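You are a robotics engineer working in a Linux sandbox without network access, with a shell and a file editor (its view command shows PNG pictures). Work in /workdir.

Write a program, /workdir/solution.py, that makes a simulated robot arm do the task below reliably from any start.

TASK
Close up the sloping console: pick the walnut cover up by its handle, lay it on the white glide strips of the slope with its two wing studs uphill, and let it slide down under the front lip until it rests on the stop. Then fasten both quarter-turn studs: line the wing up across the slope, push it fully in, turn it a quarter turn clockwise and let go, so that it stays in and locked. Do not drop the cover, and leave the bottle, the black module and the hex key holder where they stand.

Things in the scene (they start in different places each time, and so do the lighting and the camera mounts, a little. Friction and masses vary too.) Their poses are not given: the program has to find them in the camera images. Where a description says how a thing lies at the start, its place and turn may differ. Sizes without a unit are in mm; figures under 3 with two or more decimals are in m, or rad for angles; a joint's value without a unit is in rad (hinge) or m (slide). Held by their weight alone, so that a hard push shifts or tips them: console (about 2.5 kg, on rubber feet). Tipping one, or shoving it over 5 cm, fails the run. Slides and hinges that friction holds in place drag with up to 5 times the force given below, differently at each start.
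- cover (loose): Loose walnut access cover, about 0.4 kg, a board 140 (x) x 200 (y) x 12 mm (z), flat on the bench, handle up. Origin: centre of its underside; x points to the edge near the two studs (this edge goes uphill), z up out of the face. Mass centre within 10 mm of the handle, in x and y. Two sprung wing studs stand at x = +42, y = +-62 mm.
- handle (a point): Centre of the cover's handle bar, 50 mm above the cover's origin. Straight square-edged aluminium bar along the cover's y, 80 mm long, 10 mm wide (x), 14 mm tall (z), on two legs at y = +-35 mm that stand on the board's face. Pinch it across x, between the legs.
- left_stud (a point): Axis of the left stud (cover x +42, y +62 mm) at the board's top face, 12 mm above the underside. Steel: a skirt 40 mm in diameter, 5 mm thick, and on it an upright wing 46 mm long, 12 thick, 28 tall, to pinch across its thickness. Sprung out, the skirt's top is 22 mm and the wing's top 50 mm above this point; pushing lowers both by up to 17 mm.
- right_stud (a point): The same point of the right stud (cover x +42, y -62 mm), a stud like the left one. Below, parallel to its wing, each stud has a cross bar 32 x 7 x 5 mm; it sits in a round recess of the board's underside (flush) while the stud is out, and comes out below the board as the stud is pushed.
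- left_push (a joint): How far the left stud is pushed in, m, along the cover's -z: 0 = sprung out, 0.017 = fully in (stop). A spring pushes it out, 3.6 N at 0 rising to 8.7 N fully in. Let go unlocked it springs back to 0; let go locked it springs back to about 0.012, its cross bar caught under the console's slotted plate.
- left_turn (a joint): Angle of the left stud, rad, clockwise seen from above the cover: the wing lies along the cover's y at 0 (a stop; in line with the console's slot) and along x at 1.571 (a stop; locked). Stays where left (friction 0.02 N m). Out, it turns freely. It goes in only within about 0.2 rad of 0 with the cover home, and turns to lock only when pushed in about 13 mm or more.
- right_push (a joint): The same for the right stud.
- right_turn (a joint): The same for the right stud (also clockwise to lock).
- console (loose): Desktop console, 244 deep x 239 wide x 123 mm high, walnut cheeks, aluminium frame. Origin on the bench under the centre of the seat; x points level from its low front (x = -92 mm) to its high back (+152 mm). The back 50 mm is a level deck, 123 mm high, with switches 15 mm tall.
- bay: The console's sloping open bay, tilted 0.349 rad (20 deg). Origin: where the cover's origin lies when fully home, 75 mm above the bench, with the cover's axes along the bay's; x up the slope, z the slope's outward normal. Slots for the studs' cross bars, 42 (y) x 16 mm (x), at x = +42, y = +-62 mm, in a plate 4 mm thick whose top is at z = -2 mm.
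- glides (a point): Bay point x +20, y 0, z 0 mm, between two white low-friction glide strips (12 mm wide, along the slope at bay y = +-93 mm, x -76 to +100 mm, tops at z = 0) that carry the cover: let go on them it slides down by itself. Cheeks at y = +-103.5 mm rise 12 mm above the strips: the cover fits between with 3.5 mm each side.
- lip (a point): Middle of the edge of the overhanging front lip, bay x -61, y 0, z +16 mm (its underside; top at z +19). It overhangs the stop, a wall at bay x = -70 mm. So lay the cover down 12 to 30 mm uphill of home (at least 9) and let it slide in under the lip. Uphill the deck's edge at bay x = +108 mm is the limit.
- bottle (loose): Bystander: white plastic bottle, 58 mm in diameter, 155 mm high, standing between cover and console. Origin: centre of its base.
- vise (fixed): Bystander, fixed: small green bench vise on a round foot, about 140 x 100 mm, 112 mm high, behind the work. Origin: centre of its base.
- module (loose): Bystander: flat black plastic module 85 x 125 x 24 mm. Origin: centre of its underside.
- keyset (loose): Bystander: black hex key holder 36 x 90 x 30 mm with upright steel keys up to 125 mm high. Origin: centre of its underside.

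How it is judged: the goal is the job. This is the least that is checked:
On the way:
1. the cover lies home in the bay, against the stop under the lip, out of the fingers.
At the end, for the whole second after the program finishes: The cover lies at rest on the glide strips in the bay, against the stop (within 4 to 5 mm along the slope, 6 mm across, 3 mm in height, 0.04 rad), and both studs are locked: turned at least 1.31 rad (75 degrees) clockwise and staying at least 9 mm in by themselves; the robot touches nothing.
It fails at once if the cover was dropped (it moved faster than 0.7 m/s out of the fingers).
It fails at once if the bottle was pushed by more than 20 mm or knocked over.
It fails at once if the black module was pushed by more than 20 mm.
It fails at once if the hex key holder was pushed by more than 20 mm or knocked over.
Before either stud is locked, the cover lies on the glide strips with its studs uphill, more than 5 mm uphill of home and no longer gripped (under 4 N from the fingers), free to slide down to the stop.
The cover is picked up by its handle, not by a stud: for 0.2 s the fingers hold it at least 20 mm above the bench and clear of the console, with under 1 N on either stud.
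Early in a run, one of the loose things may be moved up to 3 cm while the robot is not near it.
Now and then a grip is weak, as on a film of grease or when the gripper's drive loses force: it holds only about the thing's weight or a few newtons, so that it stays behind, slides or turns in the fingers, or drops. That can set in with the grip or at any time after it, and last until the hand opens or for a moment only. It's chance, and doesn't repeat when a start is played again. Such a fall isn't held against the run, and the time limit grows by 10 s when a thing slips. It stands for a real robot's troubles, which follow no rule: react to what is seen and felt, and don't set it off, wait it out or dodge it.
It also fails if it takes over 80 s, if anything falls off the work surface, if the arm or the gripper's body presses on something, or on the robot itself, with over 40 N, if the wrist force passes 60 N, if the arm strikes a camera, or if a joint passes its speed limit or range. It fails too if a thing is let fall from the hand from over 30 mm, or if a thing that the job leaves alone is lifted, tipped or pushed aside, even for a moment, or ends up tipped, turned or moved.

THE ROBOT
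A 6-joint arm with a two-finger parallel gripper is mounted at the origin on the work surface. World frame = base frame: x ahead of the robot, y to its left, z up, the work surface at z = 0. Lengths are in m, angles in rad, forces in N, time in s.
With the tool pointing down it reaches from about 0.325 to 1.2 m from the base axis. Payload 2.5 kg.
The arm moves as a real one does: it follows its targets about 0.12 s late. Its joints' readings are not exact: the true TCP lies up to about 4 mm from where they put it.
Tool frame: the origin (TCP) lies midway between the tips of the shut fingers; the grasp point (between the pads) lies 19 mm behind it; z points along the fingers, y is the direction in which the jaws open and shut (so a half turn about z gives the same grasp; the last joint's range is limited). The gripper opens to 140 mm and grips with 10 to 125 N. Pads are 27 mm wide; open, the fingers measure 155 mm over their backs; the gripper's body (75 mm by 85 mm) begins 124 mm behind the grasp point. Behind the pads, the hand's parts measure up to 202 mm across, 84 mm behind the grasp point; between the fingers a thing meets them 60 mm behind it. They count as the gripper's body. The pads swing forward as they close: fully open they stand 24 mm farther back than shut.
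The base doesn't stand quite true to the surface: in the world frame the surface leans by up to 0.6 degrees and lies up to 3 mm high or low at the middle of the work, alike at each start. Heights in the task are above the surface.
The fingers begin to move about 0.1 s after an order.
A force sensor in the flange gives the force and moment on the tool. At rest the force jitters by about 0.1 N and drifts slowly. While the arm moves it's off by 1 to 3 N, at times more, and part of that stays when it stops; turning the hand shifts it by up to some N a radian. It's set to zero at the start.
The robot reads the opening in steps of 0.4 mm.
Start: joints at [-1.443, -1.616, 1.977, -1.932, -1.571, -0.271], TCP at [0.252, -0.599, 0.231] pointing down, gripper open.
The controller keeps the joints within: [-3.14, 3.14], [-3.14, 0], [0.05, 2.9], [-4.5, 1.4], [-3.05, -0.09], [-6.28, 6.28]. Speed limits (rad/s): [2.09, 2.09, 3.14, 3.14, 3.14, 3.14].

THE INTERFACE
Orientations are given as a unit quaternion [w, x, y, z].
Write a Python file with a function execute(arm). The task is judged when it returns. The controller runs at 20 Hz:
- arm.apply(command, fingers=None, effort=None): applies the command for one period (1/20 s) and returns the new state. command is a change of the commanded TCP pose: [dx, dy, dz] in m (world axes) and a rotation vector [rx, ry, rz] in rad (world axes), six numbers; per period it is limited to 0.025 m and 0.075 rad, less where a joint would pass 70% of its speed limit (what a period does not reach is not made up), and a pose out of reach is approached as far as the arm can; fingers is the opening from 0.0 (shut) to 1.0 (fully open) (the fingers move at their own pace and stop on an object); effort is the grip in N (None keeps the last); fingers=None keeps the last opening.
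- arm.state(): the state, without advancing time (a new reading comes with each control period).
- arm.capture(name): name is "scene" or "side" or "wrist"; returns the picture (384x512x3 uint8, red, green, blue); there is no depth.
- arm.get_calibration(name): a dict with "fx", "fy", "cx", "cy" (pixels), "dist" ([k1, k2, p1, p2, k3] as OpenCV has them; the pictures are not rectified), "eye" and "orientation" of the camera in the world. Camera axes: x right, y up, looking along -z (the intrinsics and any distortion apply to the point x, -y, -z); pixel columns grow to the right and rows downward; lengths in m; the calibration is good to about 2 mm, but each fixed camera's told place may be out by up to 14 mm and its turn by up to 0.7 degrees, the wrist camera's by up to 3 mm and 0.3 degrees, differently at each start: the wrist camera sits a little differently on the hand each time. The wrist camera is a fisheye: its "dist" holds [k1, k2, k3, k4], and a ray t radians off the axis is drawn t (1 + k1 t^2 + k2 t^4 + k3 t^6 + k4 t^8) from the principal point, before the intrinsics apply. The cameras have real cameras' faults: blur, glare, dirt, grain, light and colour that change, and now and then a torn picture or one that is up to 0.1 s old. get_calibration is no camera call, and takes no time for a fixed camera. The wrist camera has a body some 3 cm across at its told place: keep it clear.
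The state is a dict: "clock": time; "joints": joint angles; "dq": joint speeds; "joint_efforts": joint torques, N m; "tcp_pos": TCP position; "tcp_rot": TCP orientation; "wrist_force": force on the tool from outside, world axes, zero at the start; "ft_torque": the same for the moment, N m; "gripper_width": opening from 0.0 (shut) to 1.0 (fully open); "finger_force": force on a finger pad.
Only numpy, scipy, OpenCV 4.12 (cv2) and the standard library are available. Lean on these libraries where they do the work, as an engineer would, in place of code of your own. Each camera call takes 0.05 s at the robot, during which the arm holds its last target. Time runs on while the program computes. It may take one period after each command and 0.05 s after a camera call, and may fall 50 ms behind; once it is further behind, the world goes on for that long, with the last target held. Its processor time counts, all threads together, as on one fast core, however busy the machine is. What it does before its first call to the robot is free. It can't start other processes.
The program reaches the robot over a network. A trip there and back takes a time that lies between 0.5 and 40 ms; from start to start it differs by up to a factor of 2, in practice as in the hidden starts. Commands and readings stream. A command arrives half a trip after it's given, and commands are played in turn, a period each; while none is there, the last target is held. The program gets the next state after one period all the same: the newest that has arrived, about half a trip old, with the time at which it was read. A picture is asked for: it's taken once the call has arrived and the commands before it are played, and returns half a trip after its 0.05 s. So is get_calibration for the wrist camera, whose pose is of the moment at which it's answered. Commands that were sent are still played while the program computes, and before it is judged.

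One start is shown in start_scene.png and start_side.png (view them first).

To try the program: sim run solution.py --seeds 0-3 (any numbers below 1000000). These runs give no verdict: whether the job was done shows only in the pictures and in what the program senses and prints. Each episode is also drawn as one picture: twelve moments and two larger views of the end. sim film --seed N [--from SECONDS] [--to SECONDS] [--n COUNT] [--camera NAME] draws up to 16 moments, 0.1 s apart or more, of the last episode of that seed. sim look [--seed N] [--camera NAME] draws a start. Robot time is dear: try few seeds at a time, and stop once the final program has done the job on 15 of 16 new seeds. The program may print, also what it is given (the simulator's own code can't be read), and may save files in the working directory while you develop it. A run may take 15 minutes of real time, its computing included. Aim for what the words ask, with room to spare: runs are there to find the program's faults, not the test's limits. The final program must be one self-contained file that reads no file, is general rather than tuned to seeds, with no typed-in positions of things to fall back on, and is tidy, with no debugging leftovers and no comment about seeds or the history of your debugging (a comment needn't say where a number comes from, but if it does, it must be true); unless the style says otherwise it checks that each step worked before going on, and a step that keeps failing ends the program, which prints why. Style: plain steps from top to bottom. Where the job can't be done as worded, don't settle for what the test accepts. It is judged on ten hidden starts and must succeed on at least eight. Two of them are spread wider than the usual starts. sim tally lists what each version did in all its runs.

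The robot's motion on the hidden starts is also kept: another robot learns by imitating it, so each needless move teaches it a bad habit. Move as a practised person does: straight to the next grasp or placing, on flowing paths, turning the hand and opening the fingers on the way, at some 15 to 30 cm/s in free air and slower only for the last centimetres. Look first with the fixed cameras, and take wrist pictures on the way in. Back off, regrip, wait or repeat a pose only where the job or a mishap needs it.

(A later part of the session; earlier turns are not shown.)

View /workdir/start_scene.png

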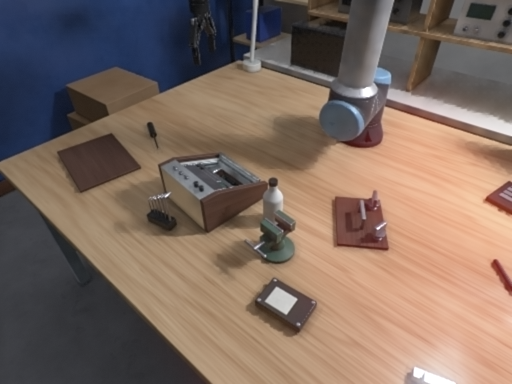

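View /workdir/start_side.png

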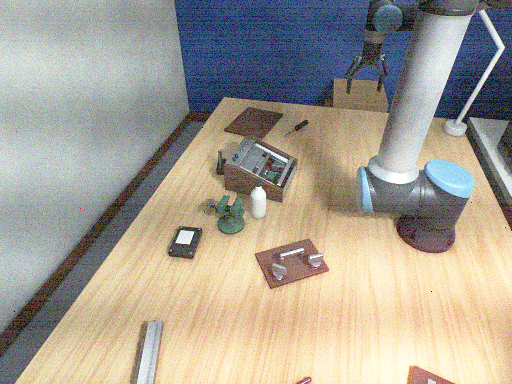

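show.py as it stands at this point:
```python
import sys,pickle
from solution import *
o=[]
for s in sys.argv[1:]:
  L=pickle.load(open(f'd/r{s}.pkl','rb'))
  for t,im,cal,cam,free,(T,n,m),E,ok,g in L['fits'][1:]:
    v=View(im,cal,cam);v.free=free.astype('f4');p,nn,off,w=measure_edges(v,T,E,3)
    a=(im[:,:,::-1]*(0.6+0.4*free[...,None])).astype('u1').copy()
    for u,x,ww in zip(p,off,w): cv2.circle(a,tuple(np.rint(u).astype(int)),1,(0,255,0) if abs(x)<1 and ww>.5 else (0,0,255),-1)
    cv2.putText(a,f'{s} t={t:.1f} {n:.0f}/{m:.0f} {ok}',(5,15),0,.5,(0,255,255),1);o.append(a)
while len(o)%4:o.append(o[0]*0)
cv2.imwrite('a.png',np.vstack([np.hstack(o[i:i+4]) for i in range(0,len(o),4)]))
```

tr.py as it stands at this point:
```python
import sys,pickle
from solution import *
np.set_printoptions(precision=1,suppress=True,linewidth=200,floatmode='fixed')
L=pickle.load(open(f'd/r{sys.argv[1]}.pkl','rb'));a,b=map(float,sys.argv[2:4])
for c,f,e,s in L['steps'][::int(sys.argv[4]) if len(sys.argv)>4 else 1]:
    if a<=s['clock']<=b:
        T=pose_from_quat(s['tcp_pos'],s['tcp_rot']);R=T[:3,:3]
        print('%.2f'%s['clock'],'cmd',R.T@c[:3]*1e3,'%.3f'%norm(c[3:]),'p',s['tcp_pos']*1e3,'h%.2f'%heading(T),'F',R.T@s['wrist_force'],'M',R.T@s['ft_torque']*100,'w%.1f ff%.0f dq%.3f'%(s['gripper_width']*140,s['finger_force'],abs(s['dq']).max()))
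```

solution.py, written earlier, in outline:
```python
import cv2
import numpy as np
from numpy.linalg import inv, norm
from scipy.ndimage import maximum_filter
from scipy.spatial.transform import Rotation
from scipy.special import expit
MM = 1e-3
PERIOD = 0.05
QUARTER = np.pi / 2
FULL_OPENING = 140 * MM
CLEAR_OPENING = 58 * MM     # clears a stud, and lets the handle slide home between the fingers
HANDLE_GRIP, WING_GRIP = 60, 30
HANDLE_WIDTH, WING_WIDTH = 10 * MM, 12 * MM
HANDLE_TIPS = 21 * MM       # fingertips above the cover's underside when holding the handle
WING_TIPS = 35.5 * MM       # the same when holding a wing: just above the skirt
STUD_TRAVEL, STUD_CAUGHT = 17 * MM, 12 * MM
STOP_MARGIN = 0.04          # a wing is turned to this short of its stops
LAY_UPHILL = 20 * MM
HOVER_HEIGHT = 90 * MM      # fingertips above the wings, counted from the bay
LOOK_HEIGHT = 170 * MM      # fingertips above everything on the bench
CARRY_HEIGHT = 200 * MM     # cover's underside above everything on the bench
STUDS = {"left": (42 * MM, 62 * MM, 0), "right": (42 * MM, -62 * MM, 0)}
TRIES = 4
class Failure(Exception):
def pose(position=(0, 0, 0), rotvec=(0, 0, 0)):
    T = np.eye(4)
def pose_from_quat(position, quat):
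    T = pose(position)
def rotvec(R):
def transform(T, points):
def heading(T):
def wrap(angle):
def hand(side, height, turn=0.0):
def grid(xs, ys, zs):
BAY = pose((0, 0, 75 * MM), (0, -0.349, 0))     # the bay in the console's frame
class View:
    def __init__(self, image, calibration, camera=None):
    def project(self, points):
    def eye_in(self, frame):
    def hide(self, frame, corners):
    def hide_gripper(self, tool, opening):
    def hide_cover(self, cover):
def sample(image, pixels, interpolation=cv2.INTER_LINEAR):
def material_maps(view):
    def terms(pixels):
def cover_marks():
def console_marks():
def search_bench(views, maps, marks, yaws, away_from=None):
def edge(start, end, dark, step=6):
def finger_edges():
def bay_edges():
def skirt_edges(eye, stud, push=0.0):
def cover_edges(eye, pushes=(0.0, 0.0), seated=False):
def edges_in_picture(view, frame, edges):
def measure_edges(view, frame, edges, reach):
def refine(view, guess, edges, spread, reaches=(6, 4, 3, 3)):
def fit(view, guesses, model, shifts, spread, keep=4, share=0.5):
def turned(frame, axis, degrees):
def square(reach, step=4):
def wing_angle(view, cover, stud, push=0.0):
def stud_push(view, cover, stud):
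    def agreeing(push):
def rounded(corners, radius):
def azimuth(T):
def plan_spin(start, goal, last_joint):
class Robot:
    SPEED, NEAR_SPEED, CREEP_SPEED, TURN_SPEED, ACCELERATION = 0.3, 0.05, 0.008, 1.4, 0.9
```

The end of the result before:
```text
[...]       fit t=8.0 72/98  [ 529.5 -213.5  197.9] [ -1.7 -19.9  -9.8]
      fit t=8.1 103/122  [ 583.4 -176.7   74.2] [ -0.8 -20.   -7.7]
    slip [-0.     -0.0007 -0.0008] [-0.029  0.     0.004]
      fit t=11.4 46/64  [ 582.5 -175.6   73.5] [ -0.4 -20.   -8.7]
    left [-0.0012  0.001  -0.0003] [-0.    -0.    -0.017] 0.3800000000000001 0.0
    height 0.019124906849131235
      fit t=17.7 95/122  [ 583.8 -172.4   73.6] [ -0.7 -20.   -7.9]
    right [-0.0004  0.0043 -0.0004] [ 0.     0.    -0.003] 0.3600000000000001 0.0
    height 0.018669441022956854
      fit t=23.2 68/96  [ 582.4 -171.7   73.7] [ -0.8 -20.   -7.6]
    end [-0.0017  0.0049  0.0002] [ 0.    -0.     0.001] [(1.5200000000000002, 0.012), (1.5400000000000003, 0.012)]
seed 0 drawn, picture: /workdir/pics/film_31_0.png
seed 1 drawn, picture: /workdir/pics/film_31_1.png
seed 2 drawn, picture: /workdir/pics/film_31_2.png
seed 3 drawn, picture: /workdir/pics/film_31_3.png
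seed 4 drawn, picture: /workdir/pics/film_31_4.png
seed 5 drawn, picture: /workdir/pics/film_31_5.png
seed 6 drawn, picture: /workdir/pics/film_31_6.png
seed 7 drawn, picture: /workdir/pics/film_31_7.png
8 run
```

```bash
cd /workdir; sim film --seed 3 --from 3.4 --to 4.83 --n 12 --camera side; python3 show.py 3 1 6; ls d | grep r3
```

View /workdir/pics/film_31_3.png

```text
picture: /workdir/pics/part_0_3.png
Traceback (most recent call last):
  File "/workdir/show.py", line 5, in <module>
    L=pickle.load(open(f'd/r{s}.pkl','rb'))
                  ~~~~^^^^^^^^^^^^^^^^^^^^
FileNotFoundError: [Errno 2] No such file or directory: 'd/r3.pkl'
```

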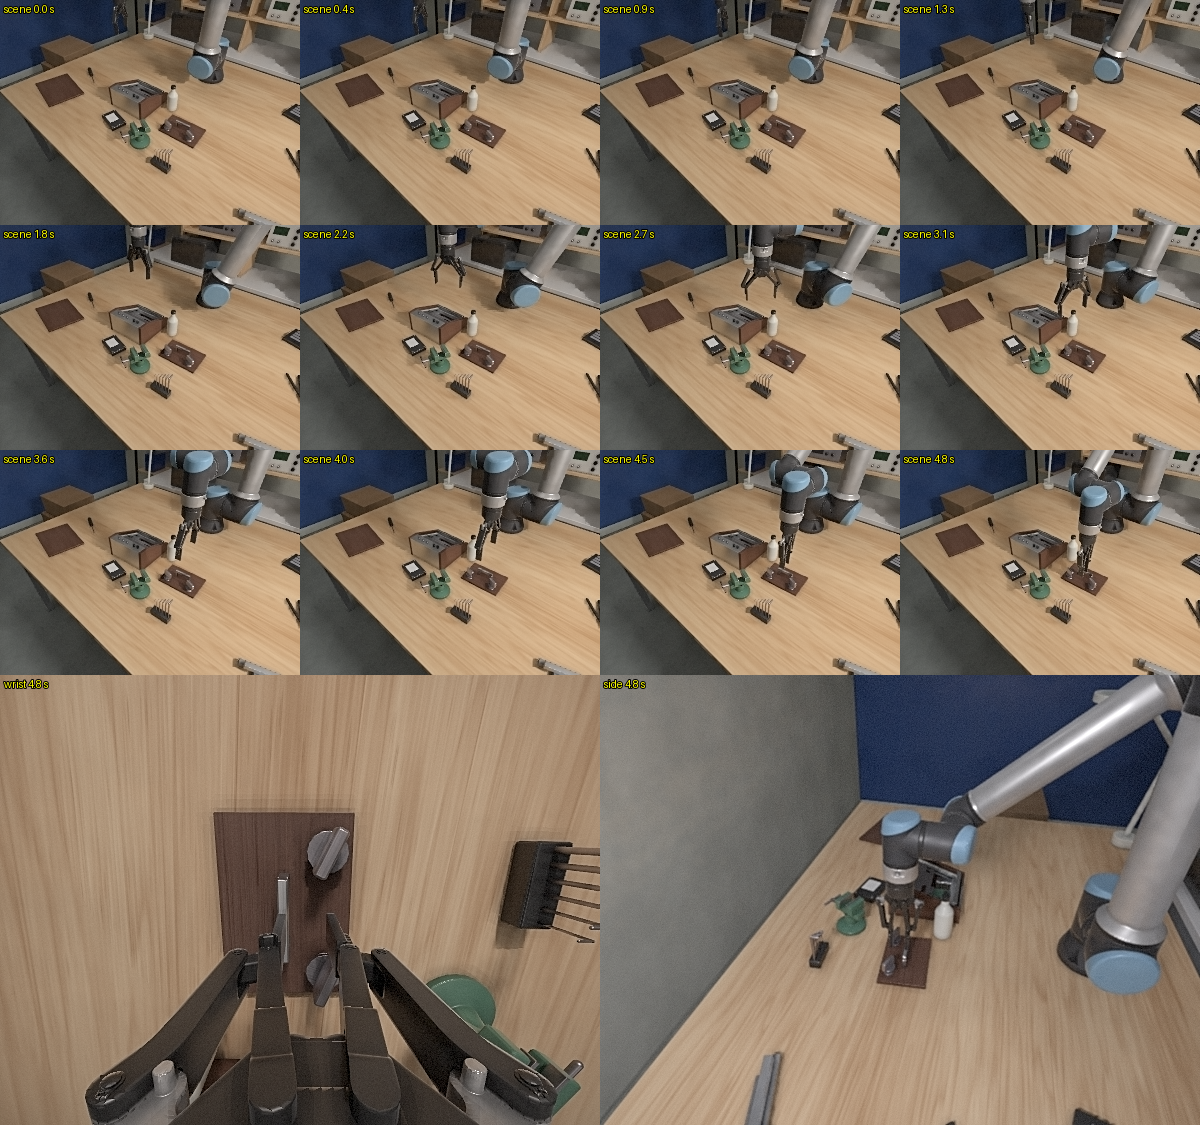

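```bash
cd /workdir; sim film --seed 3 --from 3.3 --to 4.83 --n 16 --camera wrist
```

View /workdir/pics/part_0_3.png

```text
picture: /workdir/pics/part_1_3.png
```

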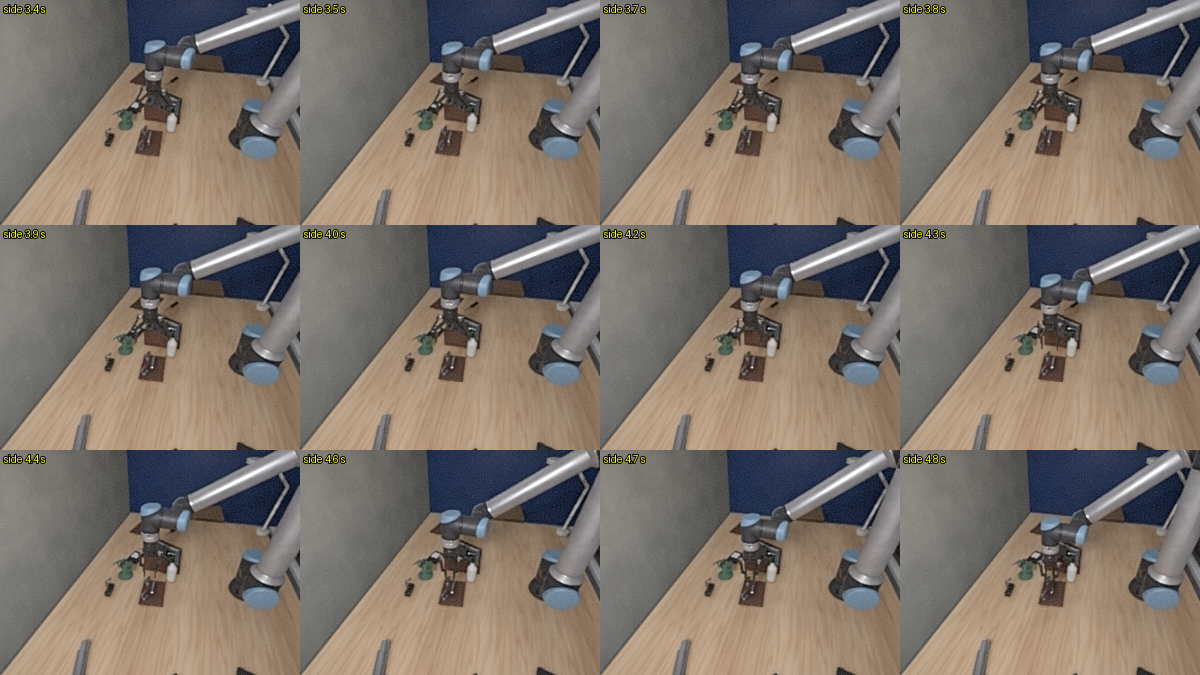

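View /workdir/pics/part_1_3.png

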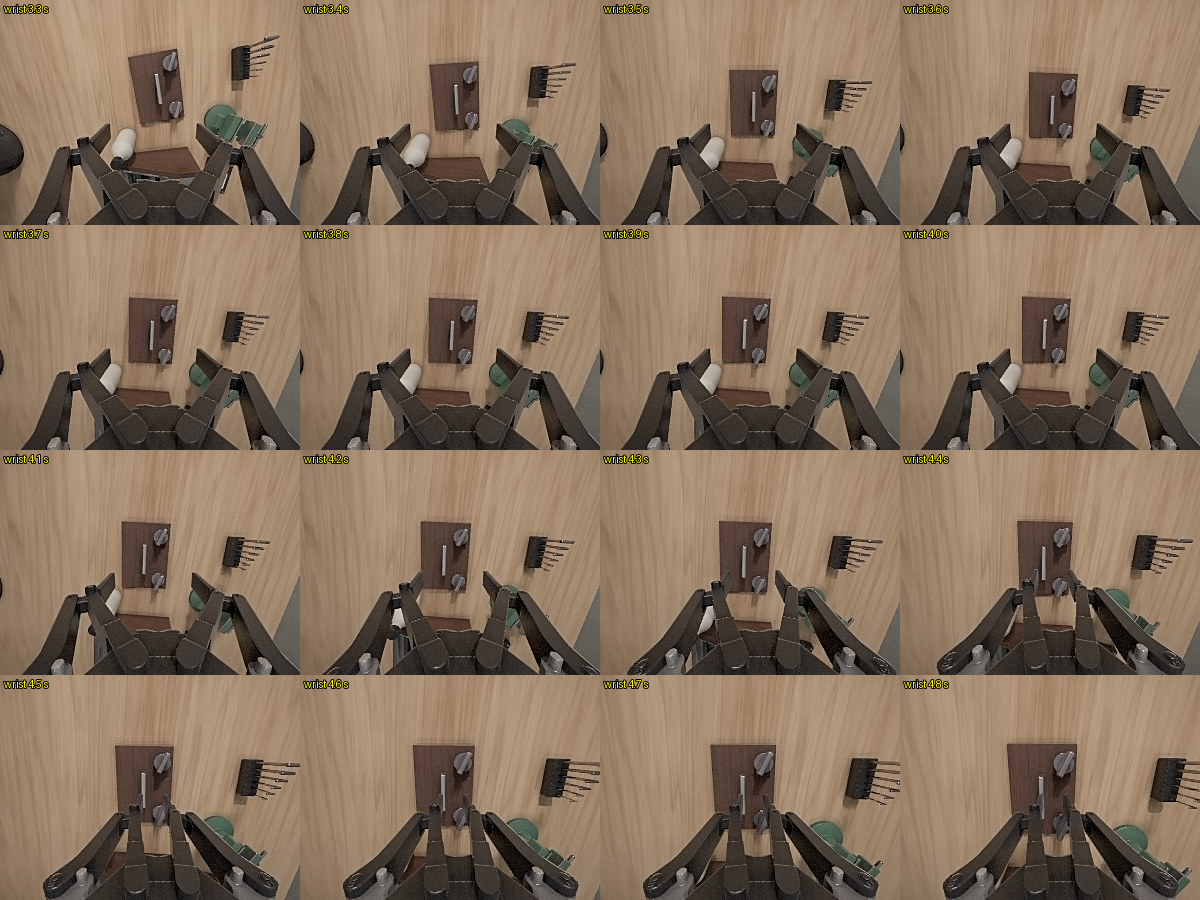

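```bash
cd /workdir; python3 show.py 1 6 5; cat > pk.py <<'E'
import sys,pickle
from solution import *
for s in sys.argv[1:]:
    L=pickle.load(open(f'd/r{s}.pkl','rb'));S=[x[3] for x in L['steps']]
    F=np.array([norm(x['wrist_force']) for x in S]);t=np.array([x['clock'] for x in S])
    from scipy.signal import find_peaks
    print(s,[(round(t[i],1),round(F[i])) for i in find_peaks(F,height=13,distance=8)[0]])
E
python3 pk.py 0 1 2 4 5 6 7 | sed 's/np.float64//g'; python3 tr.py 0 7.6 9; python3 tr.py 5 4.8 10 3
```

View /workdir/a.png

```text
0 [((5.2), 13), ((8.9), 28), ((12.5), 13), ((13.0), 37), ((13.5), 14), ((14.0), 13), ((18.2), 14), ((18.8), 14), ((19.4), 36), ((20.0), 14), ((20.8), 14)]
1 [((10.9), 18), ((15.4), 26), ((21.8), 29)]
2 [((9.2), 16), ((13.8), 25), ((20.1), 26)]
4 [((14.1), 24), ((20.3), 33)]
5 [((16.5), 32), ((22.7), 22)]
6 [((13.6), 25), ((20.0), 34)]
7 [((14.1), 30), ((20.4), 26)]
7.61 cmd [0.0 0.0 2.9] 0.000 p [529.4 185.5 129.3] h1.33 F [-9.4 -4.6  6.3] M [155.6 -29.4 -10.5] w8.2 ff59 dq0.279
7.66 cmd [-0.0  0.0  2.4] 0.000 p [531.0 185.4 125.0] h1.33 F [-9.7 -4.7  5.7] M [156.9 -30.3 -10.3] w8.2 ff59 dq0.217
7.71 cmd [-0.0  0.0  2.4] 0.000 p [532.2 185.3 121.8] h1.33 F [-9.2 -4.8  5.3] M [156.8 -33.1  -9.6] w8.2 ff59 dq0.172
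7.76 cmd [-0.0  0.0  2.4] 0.000 p [533.2 185.1 119.1] h1.33 F [-9.2 -4.4  4.6] M [155.4 -33.5  -9.4] w8.2 ff59 dq0.151
7.81 cmd [-0.0  0.0  2.4] 0.000 p [534.1 184.9 116.8] h1.33 F [-9.4 -4.1  5.3] M [155.4 -34.7 -10.3] w8.2 ff59 dq0.140
7.86 cmd [-0.0  0.0  2.4] 0.000 p [535.0 184.7 114.5] h1.33 F [-9.7 -3.7  4.3] M [154.6 -34.7 -10.1] w8.2 ff59 dq0.136
7.91 cmd [-0.0  0.0  2.4] 0.000 p [535.8 184.5 112.2] h1.33 F [-9.1 -4.4  4.3] M [155.4 -34.2  -9.5] w8.2 ff59 dq0.133
7.96 cmd [-0.0  0.0  2.4] 0.000 p [536.6 184.3 109.9] h1.33 F [-9.8 -4.7  4.6] M [158.4 -35.7 -10.1] w8.2 ff59 dq0.136
8.01 cmd [-0.0  0.0  2.1] 0.000 p [537.4 184.0 107.7] h1.33 F [-10.1  -4.5   4.6] M [156.3 -33.5  -9.7] w8.2 ff59 dq0.131
8.06 cmd [-0.0  0.0  1.2] 0.000 p [538.2 183.8 105.5] h1.33 F [-9.3 -4.2  5.5] M [154.4 -34.1  -9.2] w8.2 ff59 dq0.122
8.11 cmd [-0.0  0.0  0.3] 0.000 p [538.8 183.6 103.6] h1.33 F [-9.7 -4.0  5.1] M [155.5 -34.0 -10.0] w8.2 ff59 dq0.092
8.16 cmd [0.0 0.0 0.4] 0.000 p [539.2 183.5 102.3] h1.33 F [-9.9 -4.6  5.0] M [156.4 -35.5 -10.5] w8.2 ff59 dq0.057
8.21 cmd [0.0 0.0 0.4] 0.000 p [539.5 183.4 101.5] h1.33 F [-9.7 -4.7  4.3] M [157.1 -35.3 -10.1] w8.2 ff59 dq0.039
8.26 cmd [0.0 0.0 0.4] 0.000 p [539.7 183.4 100.9] h1.33 F [-9.9 -3.9  4.7] M [157.5 -34.4  -9.5] w8.2 ff59 dq0.030
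8.31 cmd [0.0 0.0 0.4] 0.000 p [539.9 183.4 100.5] h1.33 F [-10.1  -4.5   4.3] M [157.2 -35.2 -10.2] w8.2 ff59 dq0.028
8.36 cmd [0.0 0.0 0.4] 0.000 p [540.1 183.3 100.1] h1.33 F [-10.5  -4.3   4.4] M [156.2 -35.3 -10.3] w8.2 ff59 dq0.024
8.41 cmd [0.0 0.0 0.4] 0.000 p [540.2 183.3  99.8] h1.33 F [-10.1  -4.5   4.4] M [156.8 -35.2  -9.8] w8.2 ff59 dq0.021
8.46 cmd [0.0 0.0 0.4] 0.000 p [540.3 183.3  99.4] h1.33 F [-9.7 -4.4  4.4] M [157.7 -34.8  -9.7] w8.2 ff59 dq0.022
8.51 cmd [0.0 0.0 0.4] 0.000 p [540.5 183.2  99.0] h1.33 F [-9.3 -4.5  4.7] M [156.8 -34.1  -9.7] w8.2 ff59 dq0.021
8.56 cmd [0.0 0.0 0.4] 0.000 p [540.6 183.2  98.7] h1.33 F [-9.6 -4.1  4.5] M [156.6 -34.3 -10.5] w8.2 ff59 dq0.022
8.61 cmd [0.0 0.0 0.4] 0.000 p [540.7 183.2  98.3] h1.33 F [-10.2  -4.5   4.8] M [157.7 -35.1  -9.1] w8.2 ff59 dq0.023
8.66 cmd [0.0 0.0 0.4] 0.000 p [540.9 183.1  97.9] h1.33 F [-10.2  -4.6   5.1] M [157.4 -34.9 -11.0] w8.2 ff59 dq0.022
8.71 cmd [0.0 0.0 0.4] 0.000 p [541.0 183.1  97.5] h1.33 F [-10.1  -4.2   4.1] M [152.6 -38.0 -10.6] w8.2 ff59 dq0.022
8.76 cmd [0.0 0.0 0.4] 0.000 p [541.2 183.1  97.2] h1.33 F [-9.4 -4.7  2.2] M [163.5 -43.9  -8.1] w8.2 ff59 dq0.024
8.81 cmd [0.0 0.0 0.4] 0.000 p [541.5 183.1  97.1] h1.33 F [-11.3  -8.1 -14.3] M [272.9 -92.5 -10.6] w8.2 ff61 dq0.029
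8.86 cmd [ 0.0  0.0 -0.8] 0.000 p [542.0 183.1  97.2] h1.33 F [-12.1 -10.0 -22.7] M [ 327.7 -116.5  -11.6] w8.2 ff62 dq0.024
8.91 cmd [0.0 0.0 0.0] 0.000 p [542.2 183.1  97.3] h1.33 F [-11.3  -7.9 -15.3] M [268.0 -90.3 -10.2] w8.2 ff61 dq0.008
8.96 cmd [0.0 0.0 0.0] 0.000 p [542.1 183.1  97.4] h1.33 F [-9.3 -3.5 -4.4] M [125.0 -28.8 -10.7] w8.2 ff60 dq0.006
4.83 cmd [ 0.4 -0.3  8.7] 0.000 p [541.2 240.2  84.8] h-1.05 F [-0.2  0.4  0.5] M [-1.2  3.7  0.1] w35.9 ff0 dq0.383
4.98 cmd [-0.0  0.0  8.7] 0.000 p [542.9 239.4  58.8] h-1.05 F [-0.3  0.8 -0.2] M [-1.4  3.7  0.5] w35.9 ff0 dq0.393
5.13 cmd [ 0.0 -0.0  4.3] 0.000 p [543.2 239.3  33.0] h-1.05 F [ 0.8 -0.6 -0.2] M [0.8 1.4 0.3] w35.9 ff0 dq0.364
5.28 cmd [0.0 0.0 0.0] 0.000 p [542.7 239.2  18.0] h-1.05 F [ 0.6 -0.0  1.0] M [-2.2  2.3  1.0] w35.9 ff0 dq0.081
5.43 cmd [0.0 0.0 0.0] 0.000 p [543.3 239.3  16.6] h-1.05 F [-0.2 -0.8  1.7] M [  4.0 -18.9   2.3] w8.2 ff59 dq0.011
5.58 cmd [ 0.0  0.0 -0.5] 0.000 p [543.3 239.3  16.6] h-1.05 F [-0.4  1.2 -4.8] M [-55.1 -22.8   1.1] w8.2 ff60 dq0.002
5.73 cmd [-0.0  0.0 -9.4] 0.000 p [542.4 239.1  19.2] h-1.05 F [ 0.0 -0.6  6.8] M [4.0 3.1 1.1] w8.2 ff59 dq0.171
5.88 cmd [ -0.0   0.0 -15.0] 0.000 p [542.2 239.1  42.8] h-1.05 F [0.5 0.8 6.1] M [0.6 2.2 0.2] w8.2 ff59 dq0.552
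6.03 cmd [ -0.0   0.0 -15.0] 0.000 p [542.9 239.2  84.8] h-1.05 F [1.1 0.1 5.8] M [1.6 6.0 1.2] w8.2 ff59 dq0.653
6.18 cmd [  0.8   0.5 -14.9] 0.000 p [543.1 239.3 129.7] h-1.05 F [1.8 0.5 5.0] M [0.3 1.1 0.1] w8.2 ff59 dq0.639
6.33 cmd [  8.1   5.3 -11.4] 0.056 p [542.8 235.0 174.1] h-1.07 F [-2.0 -0.2  5.1] M [ 20.8 -33.1  -3.0] w8.2 ff59 dq0.649
6.48 cmd [12.9  6.0 -1.9] 0.070 p [541.2 210.2 208.6] h-1.22 F [ 0.4 -1.3  3.2] M [ 22.5 -23.8   1.5] w8.2 ff59 dq0.788
6.63 cmd [12.0  2.9  0.1] 0.070 p [537.9 170.6 219.6] h-1.41 F [-0.4 -2.0  3.8] M [19.3  8.2  2.8] w8.2 ff59 dq0.873
6.78 cmd [11.2  0.3  0.1] 0.070 p [534.6 132.9 220.2] h-1.62 F [ 0.8 -0.3  5.5] M [32.3  7.7  2.9] w8.2 ff59 dq0.898
6.93 cmd [10.3 -1.9 -0.1] 0.070 p [531.8  98.9 220.1] h-1.83 F [-0.7 -2.3  6.3] M [45.1  0.4  1.5] w8.2 ff59 dq0.900
7.08 cmd [ 9.2 -3.8 -0.3] 0.070 p [529.2  67.4 220.0] h-2.04 F [ 0.4 -1.9  5.5] M [57.5 -1.1  3.3] w8.2 ff59 dq0.893
7.23 cmd [ 8.0 -5.4 -0.6] 0.070 p [526.8  37.4 219.9] h-2.25 F [-0.8 -3.3  4.2] M [66.9 -6.8  1.9] w8.2 ff59 dq0.886
7.38 cmd [ 6.5 -6.8 -0.9] 0.070 p [524.5   8.4 219.8] h-2.46 F [-1.6 -5.1  4.1] M [ 80.1 -10.8   2.4] w8.2 ff59 dq0.878
7.53 cmd [ 4.9 -7.8 -1.2] 0.070 p [522.2 -19.8 219.8] h-2.67 F [-1.7 -3.7  3.7] M [ 85.9 -14.8  -1.0] w8.2 ff59 dq0.872
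7.68 cmd [ 3.2 -8.6 -1.5] 0.070 p [520.0 -47.8 219.7] h-2.88 F [-1.1 -3.4  5.0] M [ 95.1 -17.1   0.7] w8.2 ff59 dq0.873
7.83 cmd [ 1.3 -9.2 -1.7] 0.070 p [517.8 -75.7 219.6] h-3.08 F [-2.3 -4.2  4.9] M [101.8 -20.8  -2.7] w8.2 ff59 dq0.880
7.98 cmd [-0.7 -9.4 -2.0] 0.070 p [ 515.5 -103.7  219.5] h2.99 F [-3.5 -3.7  4.7] M [108.9 -23.7  -3.8] w8.2 ff59 dq0.895
8.13 cmd [-2.7 -9.3 -2.1] 0.070 p [ 513.3 -132.3  219.4] h2.78 F [-4.6 -3.2  4.2] M [114.7 -26.1  -6.5] w8.2 ff59 dq0.917
8.28 cmd [-4.9 -8.9 -2.2] 0.070 p [ 510.9 -161.8  219.2] h2.57 F [-4.0 -3.5  4.9] M [121.1 -26.9  -6.6] w8.2 ff59 dq0.952
8.43 cmd [-7.1 -8.1 -2.2] 0.070 p [ 508.5 -192.5  219.1] h2.36 F [-5.0 -2.8  4.6] M [125.5 -25.1  -7.5] w8.2 ff59 dq0.993
8.58 cmd [-9.5 -7.2 -2.1] 0.070 p [ 505.9 -225.2  219.0] h2.16 F [-3.5 -0.8  4.5] M [130.4 -23.8  -8.6] w8.2 ff59 dq1.038
8.73 cmd [-12.5  -5.8  -1.8] 0.070 p [ 503.1 -261.0  218.8] h1.95 F [-5.1 -0.6  5.7] M [136.1 -19.8  -9.5] w8.2 ff59 dq1.085
8.88 cmd [-14.0  -3.4  -1.1] 0.058 p [ 499.8 -301.8  218.6] h1.74 F [-3.0 -2.3  3.1] M [144.1 -22.1  -9.2] w8.2 ff59 dq1.070
9.03 cmd [-5.6 -0.4 -0.1] 0.018 p [ 496.5 -342.6  218.5] h1.57 F [-5.9 -3.0  4.7] M [150.9 -59.6  -7.7] w8.2 ff59 dq0.664
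9.18 cmd [0.0 0.0 0.0] 0.000 p [ 494.6 -363.4  218.5] h1.50 F [-5.3 -2.2  4.1] M [149.2 -56.8 -10.0] w8.2 ff59 dq0.152
9.33 cmd [0.0 0.0 0.0] 0.000 p [ 494.4 -366.6  218.4] h1.48 F [-4.1 -1.9  4.2] M [148.2 -29.4 -11.2] w8.2 ff59 dq0.014
9.66 cmd [ 2.7 -0.2  3.4] 0.001 p [ 494.5 -366.6  218.2] h1.48 F [-4.8 -2.1  3.2] M [152.7 -36.7 -10.9] w8.2 ff59 dq0.033
9.81 cmd [ 5.4 -0.5  6.8] 0.004 p [ 497.6 -360.3  210.0] h1.48 F [-5.5 -2.3  2.6] M [146.4 -43.5 -10.9] w8.2 ff59 dq0.304
9.96 cmd [ 5.3 -0.5  6.9] 0.004 p [ 504.0 -345.7  191.3] h1.47 F [-3.7 -3.3  4.5] M [149.9 -25.3 -12.6] w8.2 ff59 dq0.400
```

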